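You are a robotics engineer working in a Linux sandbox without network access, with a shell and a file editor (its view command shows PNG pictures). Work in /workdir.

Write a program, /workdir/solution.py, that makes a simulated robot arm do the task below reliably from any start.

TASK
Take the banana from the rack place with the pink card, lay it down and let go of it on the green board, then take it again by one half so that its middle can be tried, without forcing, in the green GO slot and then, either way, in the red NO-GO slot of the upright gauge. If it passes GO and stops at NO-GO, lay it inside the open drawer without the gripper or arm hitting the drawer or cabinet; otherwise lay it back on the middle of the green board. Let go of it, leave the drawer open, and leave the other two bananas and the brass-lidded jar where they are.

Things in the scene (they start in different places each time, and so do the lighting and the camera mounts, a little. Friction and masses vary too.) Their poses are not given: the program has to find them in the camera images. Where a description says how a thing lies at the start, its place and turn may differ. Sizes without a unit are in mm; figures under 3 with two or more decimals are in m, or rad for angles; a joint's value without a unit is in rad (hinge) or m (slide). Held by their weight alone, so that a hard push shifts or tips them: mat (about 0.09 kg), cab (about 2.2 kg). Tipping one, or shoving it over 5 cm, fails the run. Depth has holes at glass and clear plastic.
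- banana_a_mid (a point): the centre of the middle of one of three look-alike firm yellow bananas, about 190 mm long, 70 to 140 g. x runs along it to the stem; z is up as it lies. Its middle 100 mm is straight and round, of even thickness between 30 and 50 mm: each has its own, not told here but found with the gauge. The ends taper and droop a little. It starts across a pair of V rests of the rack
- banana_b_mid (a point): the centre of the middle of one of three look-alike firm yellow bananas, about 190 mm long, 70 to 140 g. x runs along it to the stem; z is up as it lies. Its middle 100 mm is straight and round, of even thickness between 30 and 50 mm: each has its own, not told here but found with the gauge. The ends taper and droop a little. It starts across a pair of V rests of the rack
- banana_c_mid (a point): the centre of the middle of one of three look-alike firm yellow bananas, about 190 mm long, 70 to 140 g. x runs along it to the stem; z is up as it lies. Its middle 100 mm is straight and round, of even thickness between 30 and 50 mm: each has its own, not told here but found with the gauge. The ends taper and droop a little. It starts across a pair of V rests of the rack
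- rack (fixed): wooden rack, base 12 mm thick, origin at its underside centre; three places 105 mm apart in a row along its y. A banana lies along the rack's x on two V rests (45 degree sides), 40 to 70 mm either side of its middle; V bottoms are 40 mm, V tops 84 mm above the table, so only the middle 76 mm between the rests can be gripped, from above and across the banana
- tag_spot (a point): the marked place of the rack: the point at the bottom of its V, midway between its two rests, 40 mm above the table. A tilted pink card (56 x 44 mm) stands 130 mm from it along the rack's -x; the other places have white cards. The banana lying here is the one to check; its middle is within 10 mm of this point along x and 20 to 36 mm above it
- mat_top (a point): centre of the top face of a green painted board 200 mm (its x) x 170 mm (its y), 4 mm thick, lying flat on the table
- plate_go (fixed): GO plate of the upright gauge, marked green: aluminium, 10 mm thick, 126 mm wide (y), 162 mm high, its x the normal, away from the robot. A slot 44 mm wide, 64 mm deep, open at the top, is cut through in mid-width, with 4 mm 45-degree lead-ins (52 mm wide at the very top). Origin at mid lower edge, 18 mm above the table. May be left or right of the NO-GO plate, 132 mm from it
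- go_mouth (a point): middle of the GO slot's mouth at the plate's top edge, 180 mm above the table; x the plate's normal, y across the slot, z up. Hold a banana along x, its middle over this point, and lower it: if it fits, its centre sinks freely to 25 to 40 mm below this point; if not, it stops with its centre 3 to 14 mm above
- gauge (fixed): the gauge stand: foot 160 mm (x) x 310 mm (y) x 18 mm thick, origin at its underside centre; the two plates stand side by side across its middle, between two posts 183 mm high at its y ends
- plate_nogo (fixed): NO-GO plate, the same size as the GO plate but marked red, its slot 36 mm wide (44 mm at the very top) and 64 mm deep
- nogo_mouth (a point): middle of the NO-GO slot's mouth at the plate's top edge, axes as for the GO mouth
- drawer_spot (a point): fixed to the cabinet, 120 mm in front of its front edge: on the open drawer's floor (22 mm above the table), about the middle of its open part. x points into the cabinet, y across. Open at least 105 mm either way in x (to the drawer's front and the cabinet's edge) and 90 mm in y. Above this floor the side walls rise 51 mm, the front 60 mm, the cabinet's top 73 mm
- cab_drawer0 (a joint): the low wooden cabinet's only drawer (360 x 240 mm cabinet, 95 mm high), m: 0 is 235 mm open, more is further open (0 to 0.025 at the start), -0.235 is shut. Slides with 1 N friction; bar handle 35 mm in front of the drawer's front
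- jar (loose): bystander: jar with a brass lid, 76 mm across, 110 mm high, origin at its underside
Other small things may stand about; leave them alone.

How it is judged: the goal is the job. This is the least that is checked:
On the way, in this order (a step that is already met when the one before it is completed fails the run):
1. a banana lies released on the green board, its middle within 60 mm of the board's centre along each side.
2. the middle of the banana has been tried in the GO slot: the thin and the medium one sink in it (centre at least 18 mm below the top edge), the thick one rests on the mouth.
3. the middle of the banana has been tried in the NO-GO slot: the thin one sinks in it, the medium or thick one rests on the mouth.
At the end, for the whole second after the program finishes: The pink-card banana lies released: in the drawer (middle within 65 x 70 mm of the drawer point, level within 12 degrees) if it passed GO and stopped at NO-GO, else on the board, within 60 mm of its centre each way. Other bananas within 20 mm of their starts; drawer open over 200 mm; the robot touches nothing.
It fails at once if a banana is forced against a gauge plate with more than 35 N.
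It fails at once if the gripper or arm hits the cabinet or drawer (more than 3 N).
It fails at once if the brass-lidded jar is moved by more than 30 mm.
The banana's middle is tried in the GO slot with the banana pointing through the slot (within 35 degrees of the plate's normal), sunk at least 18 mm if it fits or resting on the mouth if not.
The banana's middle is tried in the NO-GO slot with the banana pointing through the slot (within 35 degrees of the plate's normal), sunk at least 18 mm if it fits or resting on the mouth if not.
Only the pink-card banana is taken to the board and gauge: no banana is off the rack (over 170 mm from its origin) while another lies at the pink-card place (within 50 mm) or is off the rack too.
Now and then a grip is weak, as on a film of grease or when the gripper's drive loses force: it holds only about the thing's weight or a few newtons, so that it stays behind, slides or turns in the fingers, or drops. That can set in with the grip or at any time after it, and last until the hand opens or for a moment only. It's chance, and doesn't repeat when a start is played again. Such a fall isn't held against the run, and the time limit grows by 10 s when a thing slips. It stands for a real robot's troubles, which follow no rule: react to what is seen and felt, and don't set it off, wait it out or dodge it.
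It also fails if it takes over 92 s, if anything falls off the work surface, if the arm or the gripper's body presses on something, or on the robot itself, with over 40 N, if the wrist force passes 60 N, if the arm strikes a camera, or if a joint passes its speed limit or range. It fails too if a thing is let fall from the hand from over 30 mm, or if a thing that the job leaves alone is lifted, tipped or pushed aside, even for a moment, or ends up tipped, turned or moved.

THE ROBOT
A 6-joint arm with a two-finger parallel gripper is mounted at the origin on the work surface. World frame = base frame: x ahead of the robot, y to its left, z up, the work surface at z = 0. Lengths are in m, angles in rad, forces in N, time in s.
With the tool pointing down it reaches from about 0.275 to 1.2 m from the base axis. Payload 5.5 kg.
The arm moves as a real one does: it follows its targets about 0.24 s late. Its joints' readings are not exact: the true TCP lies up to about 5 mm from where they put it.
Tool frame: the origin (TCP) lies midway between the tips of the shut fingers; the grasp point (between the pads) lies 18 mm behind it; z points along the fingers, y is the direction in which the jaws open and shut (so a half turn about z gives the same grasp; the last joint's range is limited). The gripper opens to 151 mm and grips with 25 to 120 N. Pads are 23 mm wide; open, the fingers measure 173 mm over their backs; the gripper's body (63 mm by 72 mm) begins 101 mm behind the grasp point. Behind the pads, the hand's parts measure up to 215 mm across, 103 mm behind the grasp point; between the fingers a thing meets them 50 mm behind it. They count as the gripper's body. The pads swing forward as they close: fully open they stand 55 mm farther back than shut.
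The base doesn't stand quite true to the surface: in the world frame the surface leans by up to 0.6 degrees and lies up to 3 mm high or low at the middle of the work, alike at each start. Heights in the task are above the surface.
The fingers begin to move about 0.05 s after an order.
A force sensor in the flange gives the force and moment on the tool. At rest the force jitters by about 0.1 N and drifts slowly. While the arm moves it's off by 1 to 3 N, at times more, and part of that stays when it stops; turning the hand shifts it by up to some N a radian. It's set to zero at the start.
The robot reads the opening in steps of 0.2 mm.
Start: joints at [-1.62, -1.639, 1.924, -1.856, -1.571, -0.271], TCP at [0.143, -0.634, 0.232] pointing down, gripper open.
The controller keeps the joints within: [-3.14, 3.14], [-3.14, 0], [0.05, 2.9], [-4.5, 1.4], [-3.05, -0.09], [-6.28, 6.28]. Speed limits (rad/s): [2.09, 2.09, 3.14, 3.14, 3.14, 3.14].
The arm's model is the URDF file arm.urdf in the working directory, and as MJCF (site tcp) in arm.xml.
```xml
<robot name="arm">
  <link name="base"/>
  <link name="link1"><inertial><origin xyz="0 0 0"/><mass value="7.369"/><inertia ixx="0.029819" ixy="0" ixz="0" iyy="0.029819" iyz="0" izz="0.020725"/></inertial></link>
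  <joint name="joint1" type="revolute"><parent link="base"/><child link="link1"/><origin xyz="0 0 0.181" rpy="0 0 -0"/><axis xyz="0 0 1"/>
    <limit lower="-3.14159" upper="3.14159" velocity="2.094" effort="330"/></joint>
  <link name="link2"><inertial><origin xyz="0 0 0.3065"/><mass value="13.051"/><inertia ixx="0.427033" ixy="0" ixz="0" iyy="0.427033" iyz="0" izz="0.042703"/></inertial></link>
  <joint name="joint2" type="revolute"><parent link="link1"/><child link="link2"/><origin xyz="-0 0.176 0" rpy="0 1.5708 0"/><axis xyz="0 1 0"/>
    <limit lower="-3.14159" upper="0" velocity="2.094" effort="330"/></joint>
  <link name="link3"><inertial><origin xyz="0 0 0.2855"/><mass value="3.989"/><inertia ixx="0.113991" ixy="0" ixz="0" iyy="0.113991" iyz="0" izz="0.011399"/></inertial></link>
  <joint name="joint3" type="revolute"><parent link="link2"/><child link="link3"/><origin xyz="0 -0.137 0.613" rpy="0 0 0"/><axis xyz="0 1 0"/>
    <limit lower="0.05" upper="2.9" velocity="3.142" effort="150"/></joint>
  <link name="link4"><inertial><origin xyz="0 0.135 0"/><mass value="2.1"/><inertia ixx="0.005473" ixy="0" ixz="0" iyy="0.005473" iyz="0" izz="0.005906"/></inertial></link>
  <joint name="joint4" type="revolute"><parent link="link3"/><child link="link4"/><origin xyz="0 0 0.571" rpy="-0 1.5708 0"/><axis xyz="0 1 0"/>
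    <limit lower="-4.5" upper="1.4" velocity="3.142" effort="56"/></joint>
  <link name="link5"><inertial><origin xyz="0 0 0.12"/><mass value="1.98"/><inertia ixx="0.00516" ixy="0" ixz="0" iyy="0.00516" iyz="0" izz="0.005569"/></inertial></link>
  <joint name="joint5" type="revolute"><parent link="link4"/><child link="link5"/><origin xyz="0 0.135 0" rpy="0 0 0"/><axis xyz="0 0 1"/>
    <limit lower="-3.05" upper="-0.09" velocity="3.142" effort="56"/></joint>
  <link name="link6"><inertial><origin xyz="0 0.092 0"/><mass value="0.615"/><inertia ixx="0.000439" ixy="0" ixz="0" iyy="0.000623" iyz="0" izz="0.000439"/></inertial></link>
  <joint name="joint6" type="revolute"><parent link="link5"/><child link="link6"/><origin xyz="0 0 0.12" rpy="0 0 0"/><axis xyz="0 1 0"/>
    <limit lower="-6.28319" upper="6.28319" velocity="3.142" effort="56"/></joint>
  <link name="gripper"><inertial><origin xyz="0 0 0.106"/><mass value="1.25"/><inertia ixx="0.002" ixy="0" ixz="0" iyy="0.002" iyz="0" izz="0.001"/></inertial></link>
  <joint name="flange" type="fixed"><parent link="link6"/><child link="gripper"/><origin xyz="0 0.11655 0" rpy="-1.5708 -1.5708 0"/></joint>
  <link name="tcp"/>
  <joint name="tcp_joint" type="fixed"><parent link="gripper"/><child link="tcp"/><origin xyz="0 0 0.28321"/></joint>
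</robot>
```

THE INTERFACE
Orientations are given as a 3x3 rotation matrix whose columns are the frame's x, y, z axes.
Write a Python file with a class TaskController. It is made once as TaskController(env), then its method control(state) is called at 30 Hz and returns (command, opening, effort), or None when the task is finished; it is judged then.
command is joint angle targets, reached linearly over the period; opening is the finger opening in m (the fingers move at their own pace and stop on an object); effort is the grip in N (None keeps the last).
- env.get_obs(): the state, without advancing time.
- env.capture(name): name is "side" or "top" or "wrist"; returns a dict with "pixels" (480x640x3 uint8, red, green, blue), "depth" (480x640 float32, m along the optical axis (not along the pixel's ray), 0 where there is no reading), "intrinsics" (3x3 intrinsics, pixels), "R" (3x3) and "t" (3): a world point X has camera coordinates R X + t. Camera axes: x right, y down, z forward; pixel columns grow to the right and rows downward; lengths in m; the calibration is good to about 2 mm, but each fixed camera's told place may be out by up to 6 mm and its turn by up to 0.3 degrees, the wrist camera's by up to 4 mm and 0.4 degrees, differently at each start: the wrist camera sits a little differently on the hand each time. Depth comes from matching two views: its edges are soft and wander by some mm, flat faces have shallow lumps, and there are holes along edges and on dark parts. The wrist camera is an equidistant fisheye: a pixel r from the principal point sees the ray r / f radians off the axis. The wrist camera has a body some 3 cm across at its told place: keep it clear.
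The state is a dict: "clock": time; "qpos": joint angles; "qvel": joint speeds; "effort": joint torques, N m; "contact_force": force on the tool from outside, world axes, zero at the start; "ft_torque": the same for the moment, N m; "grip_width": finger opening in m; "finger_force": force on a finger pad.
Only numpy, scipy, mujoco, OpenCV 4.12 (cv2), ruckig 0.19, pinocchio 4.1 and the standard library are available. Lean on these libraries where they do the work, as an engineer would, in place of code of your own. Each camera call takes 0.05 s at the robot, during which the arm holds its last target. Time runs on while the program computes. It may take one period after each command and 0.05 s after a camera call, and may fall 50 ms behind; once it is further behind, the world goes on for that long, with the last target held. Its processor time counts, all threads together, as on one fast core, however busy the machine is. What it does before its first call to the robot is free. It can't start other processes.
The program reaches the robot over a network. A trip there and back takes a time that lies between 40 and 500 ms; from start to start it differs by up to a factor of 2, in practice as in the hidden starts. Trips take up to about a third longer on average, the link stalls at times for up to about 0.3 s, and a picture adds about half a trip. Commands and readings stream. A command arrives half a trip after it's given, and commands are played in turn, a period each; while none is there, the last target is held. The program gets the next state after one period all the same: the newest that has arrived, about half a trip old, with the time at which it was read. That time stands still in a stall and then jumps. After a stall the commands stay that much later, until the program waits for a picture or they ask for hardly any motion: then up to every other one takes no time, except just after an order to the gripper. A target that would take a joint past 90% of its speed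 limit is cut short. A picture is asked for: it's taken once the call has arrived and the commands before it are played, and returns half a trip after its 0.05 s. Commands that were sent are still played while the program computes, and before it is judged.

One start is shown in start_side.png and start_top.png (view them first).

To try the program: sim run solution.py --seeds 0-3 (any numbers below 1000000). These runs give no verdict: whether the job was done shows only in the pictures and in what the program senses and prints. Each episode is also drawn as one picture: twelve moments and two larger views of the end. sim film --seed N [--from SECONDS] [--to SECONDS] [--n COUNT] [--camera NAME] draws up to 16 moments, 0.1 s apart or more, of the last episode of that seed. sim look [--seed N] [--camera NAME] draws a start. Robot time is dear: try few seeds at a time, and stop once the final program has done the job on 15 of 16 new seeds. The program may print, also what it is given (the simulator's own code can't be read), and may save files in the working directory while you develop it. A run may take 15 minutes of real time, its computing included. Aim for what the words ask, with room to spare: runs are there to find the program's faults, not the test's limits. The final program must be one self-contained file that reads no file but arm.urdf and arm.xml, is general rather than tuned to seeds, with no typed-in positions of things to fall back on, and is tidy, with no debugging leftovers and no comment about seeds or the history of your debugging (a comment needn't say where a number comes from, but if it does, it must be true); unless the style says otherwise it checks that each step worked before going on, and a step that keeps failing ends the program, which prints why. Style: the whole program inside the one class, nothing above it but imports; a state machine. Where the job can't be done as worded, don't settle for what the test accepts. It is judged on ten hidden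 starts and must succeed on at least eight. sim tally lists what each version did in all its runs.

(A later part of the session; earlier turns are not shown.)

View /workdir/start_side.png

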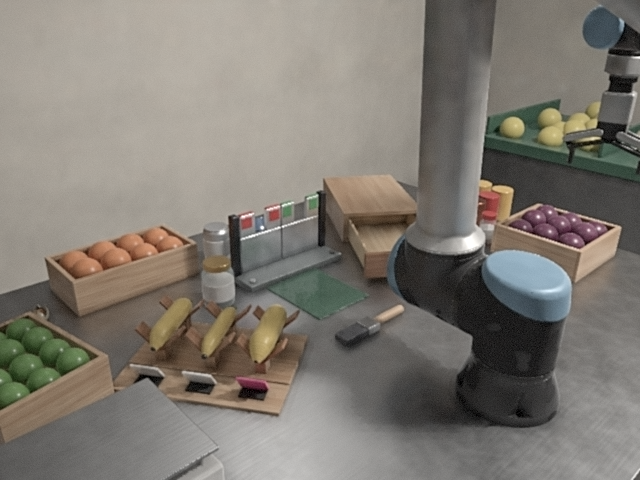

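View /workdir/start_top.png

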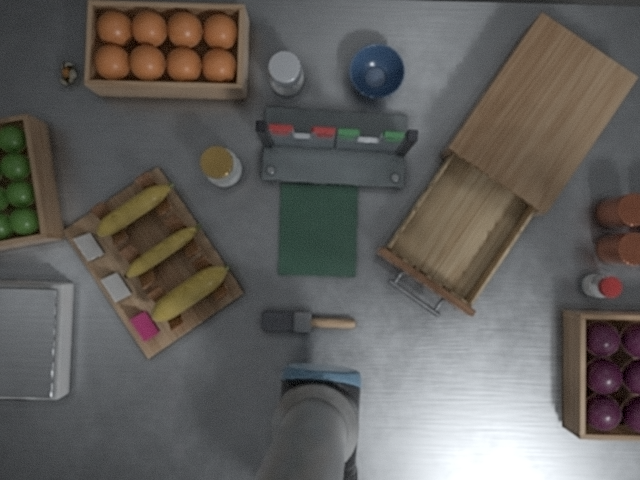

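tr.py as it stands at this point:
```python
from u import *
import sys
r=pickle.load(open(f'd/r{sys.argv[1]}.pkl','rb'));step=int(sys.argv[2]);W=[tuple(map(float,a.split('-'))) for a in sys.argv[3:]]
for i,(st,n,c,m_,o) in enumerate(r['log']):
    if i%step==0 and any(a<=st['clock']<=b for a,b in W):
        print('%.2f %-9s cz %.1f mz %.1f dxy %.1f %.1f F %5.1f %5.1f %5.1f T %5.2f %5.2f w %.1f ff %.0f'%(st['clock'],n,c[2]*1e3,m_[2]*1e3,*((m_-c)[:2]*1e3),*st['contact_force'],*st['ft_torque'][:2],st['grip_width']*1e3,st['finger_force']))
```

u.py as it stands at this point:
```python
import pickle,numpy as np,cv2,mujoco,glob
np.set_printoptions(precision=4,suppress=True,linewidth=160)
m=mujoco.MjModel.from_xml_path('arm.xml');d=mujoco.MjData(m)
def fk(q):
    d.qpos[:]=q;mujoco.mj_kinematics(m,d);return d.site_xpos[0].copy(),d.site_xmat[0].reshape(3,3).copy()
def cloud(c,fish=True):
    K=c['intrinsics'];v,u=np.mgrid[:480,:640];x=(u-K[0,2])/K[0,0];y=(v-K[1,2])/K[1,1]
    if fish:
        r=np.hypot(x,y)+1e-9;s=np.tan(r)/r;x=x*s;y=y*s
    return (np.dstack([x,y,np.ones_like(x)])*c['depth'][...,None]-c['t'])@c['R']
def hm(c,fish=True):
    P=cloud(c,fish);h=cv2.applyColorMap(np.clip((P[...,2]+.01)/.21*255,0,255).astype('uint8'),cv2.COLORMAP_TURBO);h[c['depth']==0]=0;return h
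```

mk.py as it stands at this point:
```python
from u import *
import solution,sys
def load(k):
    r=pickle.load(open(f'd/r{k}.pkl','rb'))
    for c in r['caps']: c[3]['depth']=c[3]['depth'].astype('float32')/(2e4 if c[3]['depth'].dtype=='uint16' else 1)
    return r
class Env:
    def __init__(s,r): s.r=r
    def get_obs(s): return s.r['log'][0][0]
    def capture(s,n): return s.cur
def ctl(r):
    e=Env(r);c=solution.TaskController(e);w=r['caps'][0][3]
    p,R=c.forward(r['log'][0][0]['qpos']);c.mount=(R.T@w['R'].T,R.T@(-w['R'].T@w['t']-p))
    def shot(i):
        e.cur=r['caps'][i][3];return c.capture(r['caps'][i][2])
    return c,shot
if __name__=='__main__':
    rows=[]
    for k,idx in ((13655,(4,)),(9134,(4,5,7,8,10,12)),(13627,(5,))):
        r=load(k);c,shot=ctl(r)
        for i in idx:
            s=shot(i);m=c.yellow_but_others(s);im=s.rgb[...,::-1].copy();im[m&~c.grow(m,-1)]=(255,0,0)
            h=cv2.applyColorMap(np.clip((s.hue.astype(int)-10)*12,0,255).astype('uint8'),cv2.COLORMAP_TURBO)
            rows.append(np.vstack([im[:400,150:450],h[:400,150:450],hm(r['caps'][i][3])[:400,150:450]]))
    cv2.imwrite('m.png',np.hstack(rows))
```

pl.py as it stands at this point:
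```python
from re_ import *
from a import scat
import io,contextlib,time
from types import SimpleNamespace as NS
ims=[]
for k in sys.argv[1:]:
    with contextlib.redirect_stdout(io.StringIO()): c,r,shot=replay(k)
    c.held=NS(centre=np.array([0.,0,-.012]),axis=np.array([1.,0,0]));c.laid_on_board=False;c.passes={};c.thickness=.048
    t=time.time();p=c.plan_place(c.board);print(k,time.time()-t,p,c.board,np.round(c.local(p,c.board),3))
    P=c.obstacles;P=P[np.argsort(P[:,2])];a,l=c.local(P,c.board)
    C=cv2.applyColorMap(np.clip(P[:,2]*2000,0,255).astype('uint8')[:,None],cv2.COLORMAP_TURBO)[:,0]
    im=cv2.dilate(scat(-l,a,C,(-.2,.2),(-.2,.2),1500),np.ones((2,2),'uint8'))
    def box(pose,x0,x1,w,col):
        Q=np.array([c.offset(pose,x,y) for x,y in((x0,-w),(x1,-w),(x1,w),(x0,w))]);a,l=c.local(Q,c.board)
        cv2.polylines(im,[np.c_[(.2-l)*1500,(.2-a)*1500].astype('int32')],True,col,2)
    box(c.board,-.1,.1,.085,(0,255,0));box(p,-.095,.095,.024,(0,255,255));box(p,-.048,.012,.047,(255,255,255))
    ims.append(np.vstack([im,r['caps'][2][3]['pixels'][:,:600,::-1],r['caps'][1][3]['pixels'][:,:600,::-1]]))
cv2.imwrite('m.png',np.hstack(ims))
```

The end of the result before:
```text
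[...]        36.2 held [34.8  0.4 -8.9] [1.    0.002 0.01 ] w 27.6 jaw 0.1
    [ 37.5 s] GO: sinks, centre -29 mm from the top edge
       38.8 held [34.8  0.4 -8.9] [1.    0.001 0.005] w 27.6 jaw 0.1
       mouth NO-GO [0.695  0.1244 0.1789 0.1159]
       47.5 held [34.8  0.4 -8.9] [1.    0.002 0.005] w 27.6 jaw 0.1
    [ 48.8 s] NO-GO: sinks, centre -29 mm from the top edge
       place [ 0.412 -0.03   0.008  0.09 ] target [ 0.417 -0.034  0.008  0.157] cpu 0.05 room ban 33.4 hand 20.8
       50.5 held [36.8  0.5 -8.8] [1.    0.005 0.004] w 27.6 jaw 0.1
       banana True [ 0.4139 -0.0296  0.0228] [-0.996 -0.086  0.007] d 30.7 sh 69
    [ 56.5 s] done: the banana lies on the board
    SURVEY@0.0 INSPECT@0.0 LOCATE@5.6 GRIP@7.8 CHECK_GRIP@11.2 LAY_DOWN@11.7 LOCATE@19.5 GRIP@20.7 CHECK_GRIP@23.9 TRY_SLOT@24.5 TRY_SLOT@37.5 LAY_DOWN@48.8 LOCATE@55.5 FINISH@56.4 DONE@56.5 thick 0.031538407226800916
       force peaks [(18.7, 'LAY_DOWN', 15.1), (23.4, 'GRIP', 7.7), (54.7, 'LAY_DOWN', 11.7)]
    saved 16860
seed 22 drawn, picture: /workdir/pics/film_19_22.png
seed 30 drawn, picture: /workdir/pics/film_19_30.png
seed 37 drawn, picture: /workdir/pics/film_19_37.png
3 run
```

```bash
cd /workdir; python tr.py 33639 2 10.2-12.5 21.4-22.6; cat > js.py <<'E'
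from u import *
import sys
for k in sys.argv[1:]:
    L=pickle.load(open(f'd/r{k}.pkl','rb'))['log'];V=np.array([abs(l[0]['qvel'])/[2.09,2.09,3.14,3.14,3.14,3.14] for l in L]);m=V.max(1)
    print(k,[(round(L[i][0]['clock'],1),L[i][1],int(V[i].argmax()),round(float(m[i]),2)) for i in range(len(m)) if m[i]>.5 and m[i]==m[max(0,i-15):i+15].max()])
E
python js.py 33639 16860 26151
sed -i 's/t=time.time();p=c.plan_place(c.board)/t=time.time();c.LEAST_ROOM=-1;c.thickness=.04;p=c.plan_place(c.board)/; s/r\[.caps.\]\[2\]/r["caps"][4]/' pl.py; python pl.py 26151 33639
```

View /workdir/m.png

```text
10.24 GRIP      cz 56.9 mz 56.2 dxy -0.0 -0.0 F   0.5  -2.0   0.5 T -0.07  0.04 w 53.8 ff 0
10.32 GRIP      cz 57.3 mz 56.0 dxy -0.0 -0.0 F   0.6  -1.7   0.1 T -0.05  0.04 w 53.8 ff 0
10.38 GRIP      cz 57.3 mz 56.0 dxy -0.0 -0.0 F   0.6  -2.0  -0.2 T -0.06  0.03 w 45.9 ff 0
10.44 GRIP      cz 57.3 mz 56.1 dxy -0.2 -0.2 F  -7.5  -6.1  13.7 T -1.63  3.08 w 38.8 ff 24
10.51 GRIP      cz 57.3 mz 56.4 dxy -0.2 -0.2 F  -1.8  -4.4   0.8 T -0.95  0.97 w 38.5 ff 25
10.57 GRIP      cz 57.4 mz 56.6 dxy -0.2 -0.1 F   0.6  -2.1  -0.9 T -0.07  0.06 w 38.5 ff 25
10.65 GRIP      cz 59.3 mz 56.9 dxy -0.1 -0.0 F   0.3  -2.1  -0.8 T -0.06  0.03 w 38.5 ff 25
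10.71 GRIP      cz 64.9 mz 57.0 dxy -0.1 -0.0 F   0.5  -2.2  -1.0 T -0.04  0.03 w 38.5 ff 25
10.78 GRIP      cz 71.5 mz 57.1 dxy -0.1 -0.0 F   0.5  -2.2  -1.6 T -0.04  0.02 w 38.5 ff 25
10.83 GRIP      cz 78.1 mz 57.4 dxy -0.2 -0.0 F  -0.2  -2.4  -1.6 T -0.05  0.03 w 38.8 ff 21
10.92 GRIP      cz 82.8 mz 59.2 dxy -0.2 -0.1 F  -0.1  -1.5  -2.9 T -0.04  0.02 w 39.0 ff 19
10.97 GRIP      cz 83.8 mz 61.7 dxy -0.2 -0.1 F   0.1  -1.4  -2.2 T -0.05  0.04 w 39.0 ff 19
11.05 CHECK_GRIP cz 83.8 mz 66.4 dxy -0.2 -0.0 F   0.5  -1.6  -2.3 T -0.04  0.03 w 39.0 ff 19
11.11 CHECK_GRIP cz 83.8 mz 70.6 dxy -0.0 -0.0 F   0.4  -1.6  -0.7 T -0.04  0.03 w 39.0 ff 19
11.18 CHECK_GRIP cz 83.8 mz 75.3 dxy 0.1 0.0 F  -0.5  -1.1  -0.3 T -0.04  0.04 w 39.0 ff 19
11.25 CHECK_GRIP cz 83.8 mz 78.4 dxy 0.1 0.0 F  -0.1  -1.5  -1.8 T -0.03  0.02 w 39.0 ff 19
11.30 CHECK_GRIP cz 83.8 mz 80.0 dxy 0.1 0.0 F   0.3  -1.0  -1.0 T -0.04  0.03 w 39.0 ff 19
11.38 CHECK_GRIP cz 83.8 mz 81.7 dxy 0.1 0.0 F   0.2  -1.5  -1.3 T -0.05  0.03 w 39.0 ff 19
11.45 CHECK_GRIP cz 83.8 mz 82.5 dxy 0.0 0.0 F  -0.1  -2.3  -1.1 T -0.05  0.03 w 39.0 ff 19
11.51 CHECK_GRIP cz 83.8 mz 82.9 dxy -0.0 -0.0 F   0.2  -2.2  -1.3 T -0.04  0.04 w 39.0 ff 19
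11.80 LAY_DOWN  cz 84.4 mz 83.7 dxy -0.1 -0.0 F   0.2  -1.7  -1.1 T -0.03  0.03 w 39.0 ff 19
11.88 LAY_DOWN  cz 88.5 mz 83.7 dxy -0.1 -0.0 F   0.1  -1.5  -1.5 T -0.04  0.03 w 39.0 ff 19
11.95 LAY_DOWN  cz 96.3 mz 83.7 dxy -0.1 -0.0 F   0.4  -1.6  -1.6 T -0.04  0.02 w 39.0 ff 19
12.03 LAY_DOWN  cz 104.7 mz 83.9 dxy -0.1 -0.0 F   0.3  -1.8  -2.1 T -0.04  0.03 w 39.0 ff 19
12.09 LAY_DOWN  cz 109.9 mz 85.0 dxy 0.1 0.5 F   0.3  -2.0  -2.0 T -0.04  0.02 w 39.0 ff 19
12.16 LAY_DOWN  cz 111.1 mz 87.6 dxy 0.5 4.7 F  -0.3  -2.0  -2.4 T -0.04  0.03 w 39.0 ff 19
12.22 LAY_DOWN  cz 111.1 mz 91.4 dxy 1.0 15.3 F   0.1  -0.6  -2.3 T -0.02  0.03 w 39.0 ff 19
12.29 LAY_DOWN  cz 111.1 mz 97.1 dxy 1.6 33.0 F  -0.9  -1.4  -1.6 T  0.02  0.03 w 39.0 ff 19
12.36 LAY_DOWN  cz 111.1 mz 101.7 dxy 2.0 56.5 F  -0.7  -0.4  -1.6 T  0.15  0.01 w 39.0 ff 19
12.41 LAY_DOWN  cz 111.1 mz 104.4 dxy 2.4 82.6 F  -0.3   0.1  -0.7 T  0.24  0.02 w 39.0 ff 19
12.49 LAY_DOWN  cz 111.1 mz 107.5 dxy 2.6 103.5 F  -1.3   1.5  -1.1 T  0.37  0.05 w 39.0 ff 19
21.45 GRIP      cz 12.0 mz 10.7 dxy -0.0 0.0 F   1.8  -4.5   0.2 T -0.06  0.01 w 53.8 ff 0
21.50 GRIP      cz 12.0 mz 10.6 dxy -0.0 0.0 F   1.8  -4.1   0.1 T -0.07 -0.00 w 50.0 ff 0
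21.57 GRIP      cz 12.0 mz 10.7 dxy -0.0 0.0 F  -4.7  -1.6  15.4 T  0.98  1.87 w 38.8 ff 25
21.65 GRIP      cz 12.0 mz 11.1 dxy 0.0 -0.0 F   1.6  -4.4  -0.8 T -0.06  0.02 w 38.5 ff 25
21.72 GRIP      cz 12.6 mz 11.3 dxy -0.0 0.0 F   1.5  -4.5  -1.3 T -0.05  0.05 w 38.5 ff 25
21.77 GRIP      cz 16.4 mz 11.5 dxy -0.1 0.0 F   1.5  -4.4   0.0 T -0.04 -0.01 w 38.5 ff 25
21.84 GRIP      cz 22.8 mz 11.7 dxy -0.0 0.0 F   1.5  -4.4  -1.1 T -0.03 -0.01 w 39.2 ff 13
21.91 GRIP      cz 29.5 mz 11.8 dxy -0.1 0.0 F   1.9  -4.5  -1.0 T -0.04 -0.03 w 39.4 ff 10
21.98 GRIP      cz 35.5 mz 12.6 dxy -0.1 0.1 F   2.1  -4.4  -0.9 T -0.06 -0.03 w 39.4 ff 10
22.03 GRIP      cz 38.2 mz 14.2 dxy -0.2 0.1 F   2.1  -4.7  -2.4 T -0.03 -0.03 w 39.4 ff 10
22.12 CHECK_GRIP cz 38.5 mz 18.4 dxy -0.1 0.1 F   2.6  -4.6  -2.4 T -0.03  0.05 w 38.3 ff 30
22.18 CHECK_GRIP cz 38.5 mz 22.9 dxy -0.1 0.0 F   2.4  -4.7  -1.0 T -0.05  0.03 w 38.3 ff 30
22.25 CHECK_GRIP cz 38.5 mz 27.5 dxy 0.1 -0.0 F   2.1  -4.0  -1.2 T -0.04  0.04 w 36.5 ff 65
22.31 CHECK_GRIP cz 38.5 mz 30.9 dxy 0.1 -0.1 F   2.5  -4.7  -1.4 T -0.05  0.04 w 36.5 ff 65
22.38 CHECK_GRIP cz 38.5 mz 33.6 dxy 0.1 -0.1 F   1.8  -4.6  -1.3 T -0.04  0.04 w 36.5 ff 65
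22.45 CHECK_GRIP cz 38.5 mz 35.6 dxy 0.1 -0.1 F   1.7  -4.8  -1.1 T -0.05  0.04 w 36.5 ff 65
22.52 CHECK_GRIP cz 38.5 mz 36.6 dxy 0.0 -0.0 F   1.9  -4.7  -1.6 T -0.04  0.04 w 36.5 ff 65
22.57 CHECK_GRIP cz 38.5 mz 37.3 dxy 0.0 -0.0 F   1.9  -4.5  -1.4 T -0.04  0.05 w 36.5 ff 65
33639 [(1.2, 'INSPECT', 0, 0.62), (6.7, 'LOCATE', 5, 0.85), (12.9, 'LAY_DOWN', 5, 0.8)]
16860 [(1.2, 'INSPECT', 0, 0.69), (6.7, 'LOCATE', 5, 0.8), (13.5, 'LAY_DOWN', 5, 0.73)]
26151 [(1.3, 'INSPECT', 0, 0.68), (7.2, 'LOCATE', 5, 0.62), (7.2, 'LOCATE', 5, 0.62), (7.2, 'LOCATE', 5, 0.62), (7.2, 'LOCATE', 5, 0.62), (7.2, 'LOCATE', 5, 0.62)]
26151 0.02153182029724121 [ 0.497  -0.0269  0.0056 -0.7358] [ 0.4492 -0.0691  0.0056 -0.2025] [0.038 0.051]
33639 0.07021617889404297 [ 0.3748 -0.043   0.0036  0.0085] [ 0.4072 -0.0899  0.0036  0.1418] [-0.026  0.051]
```

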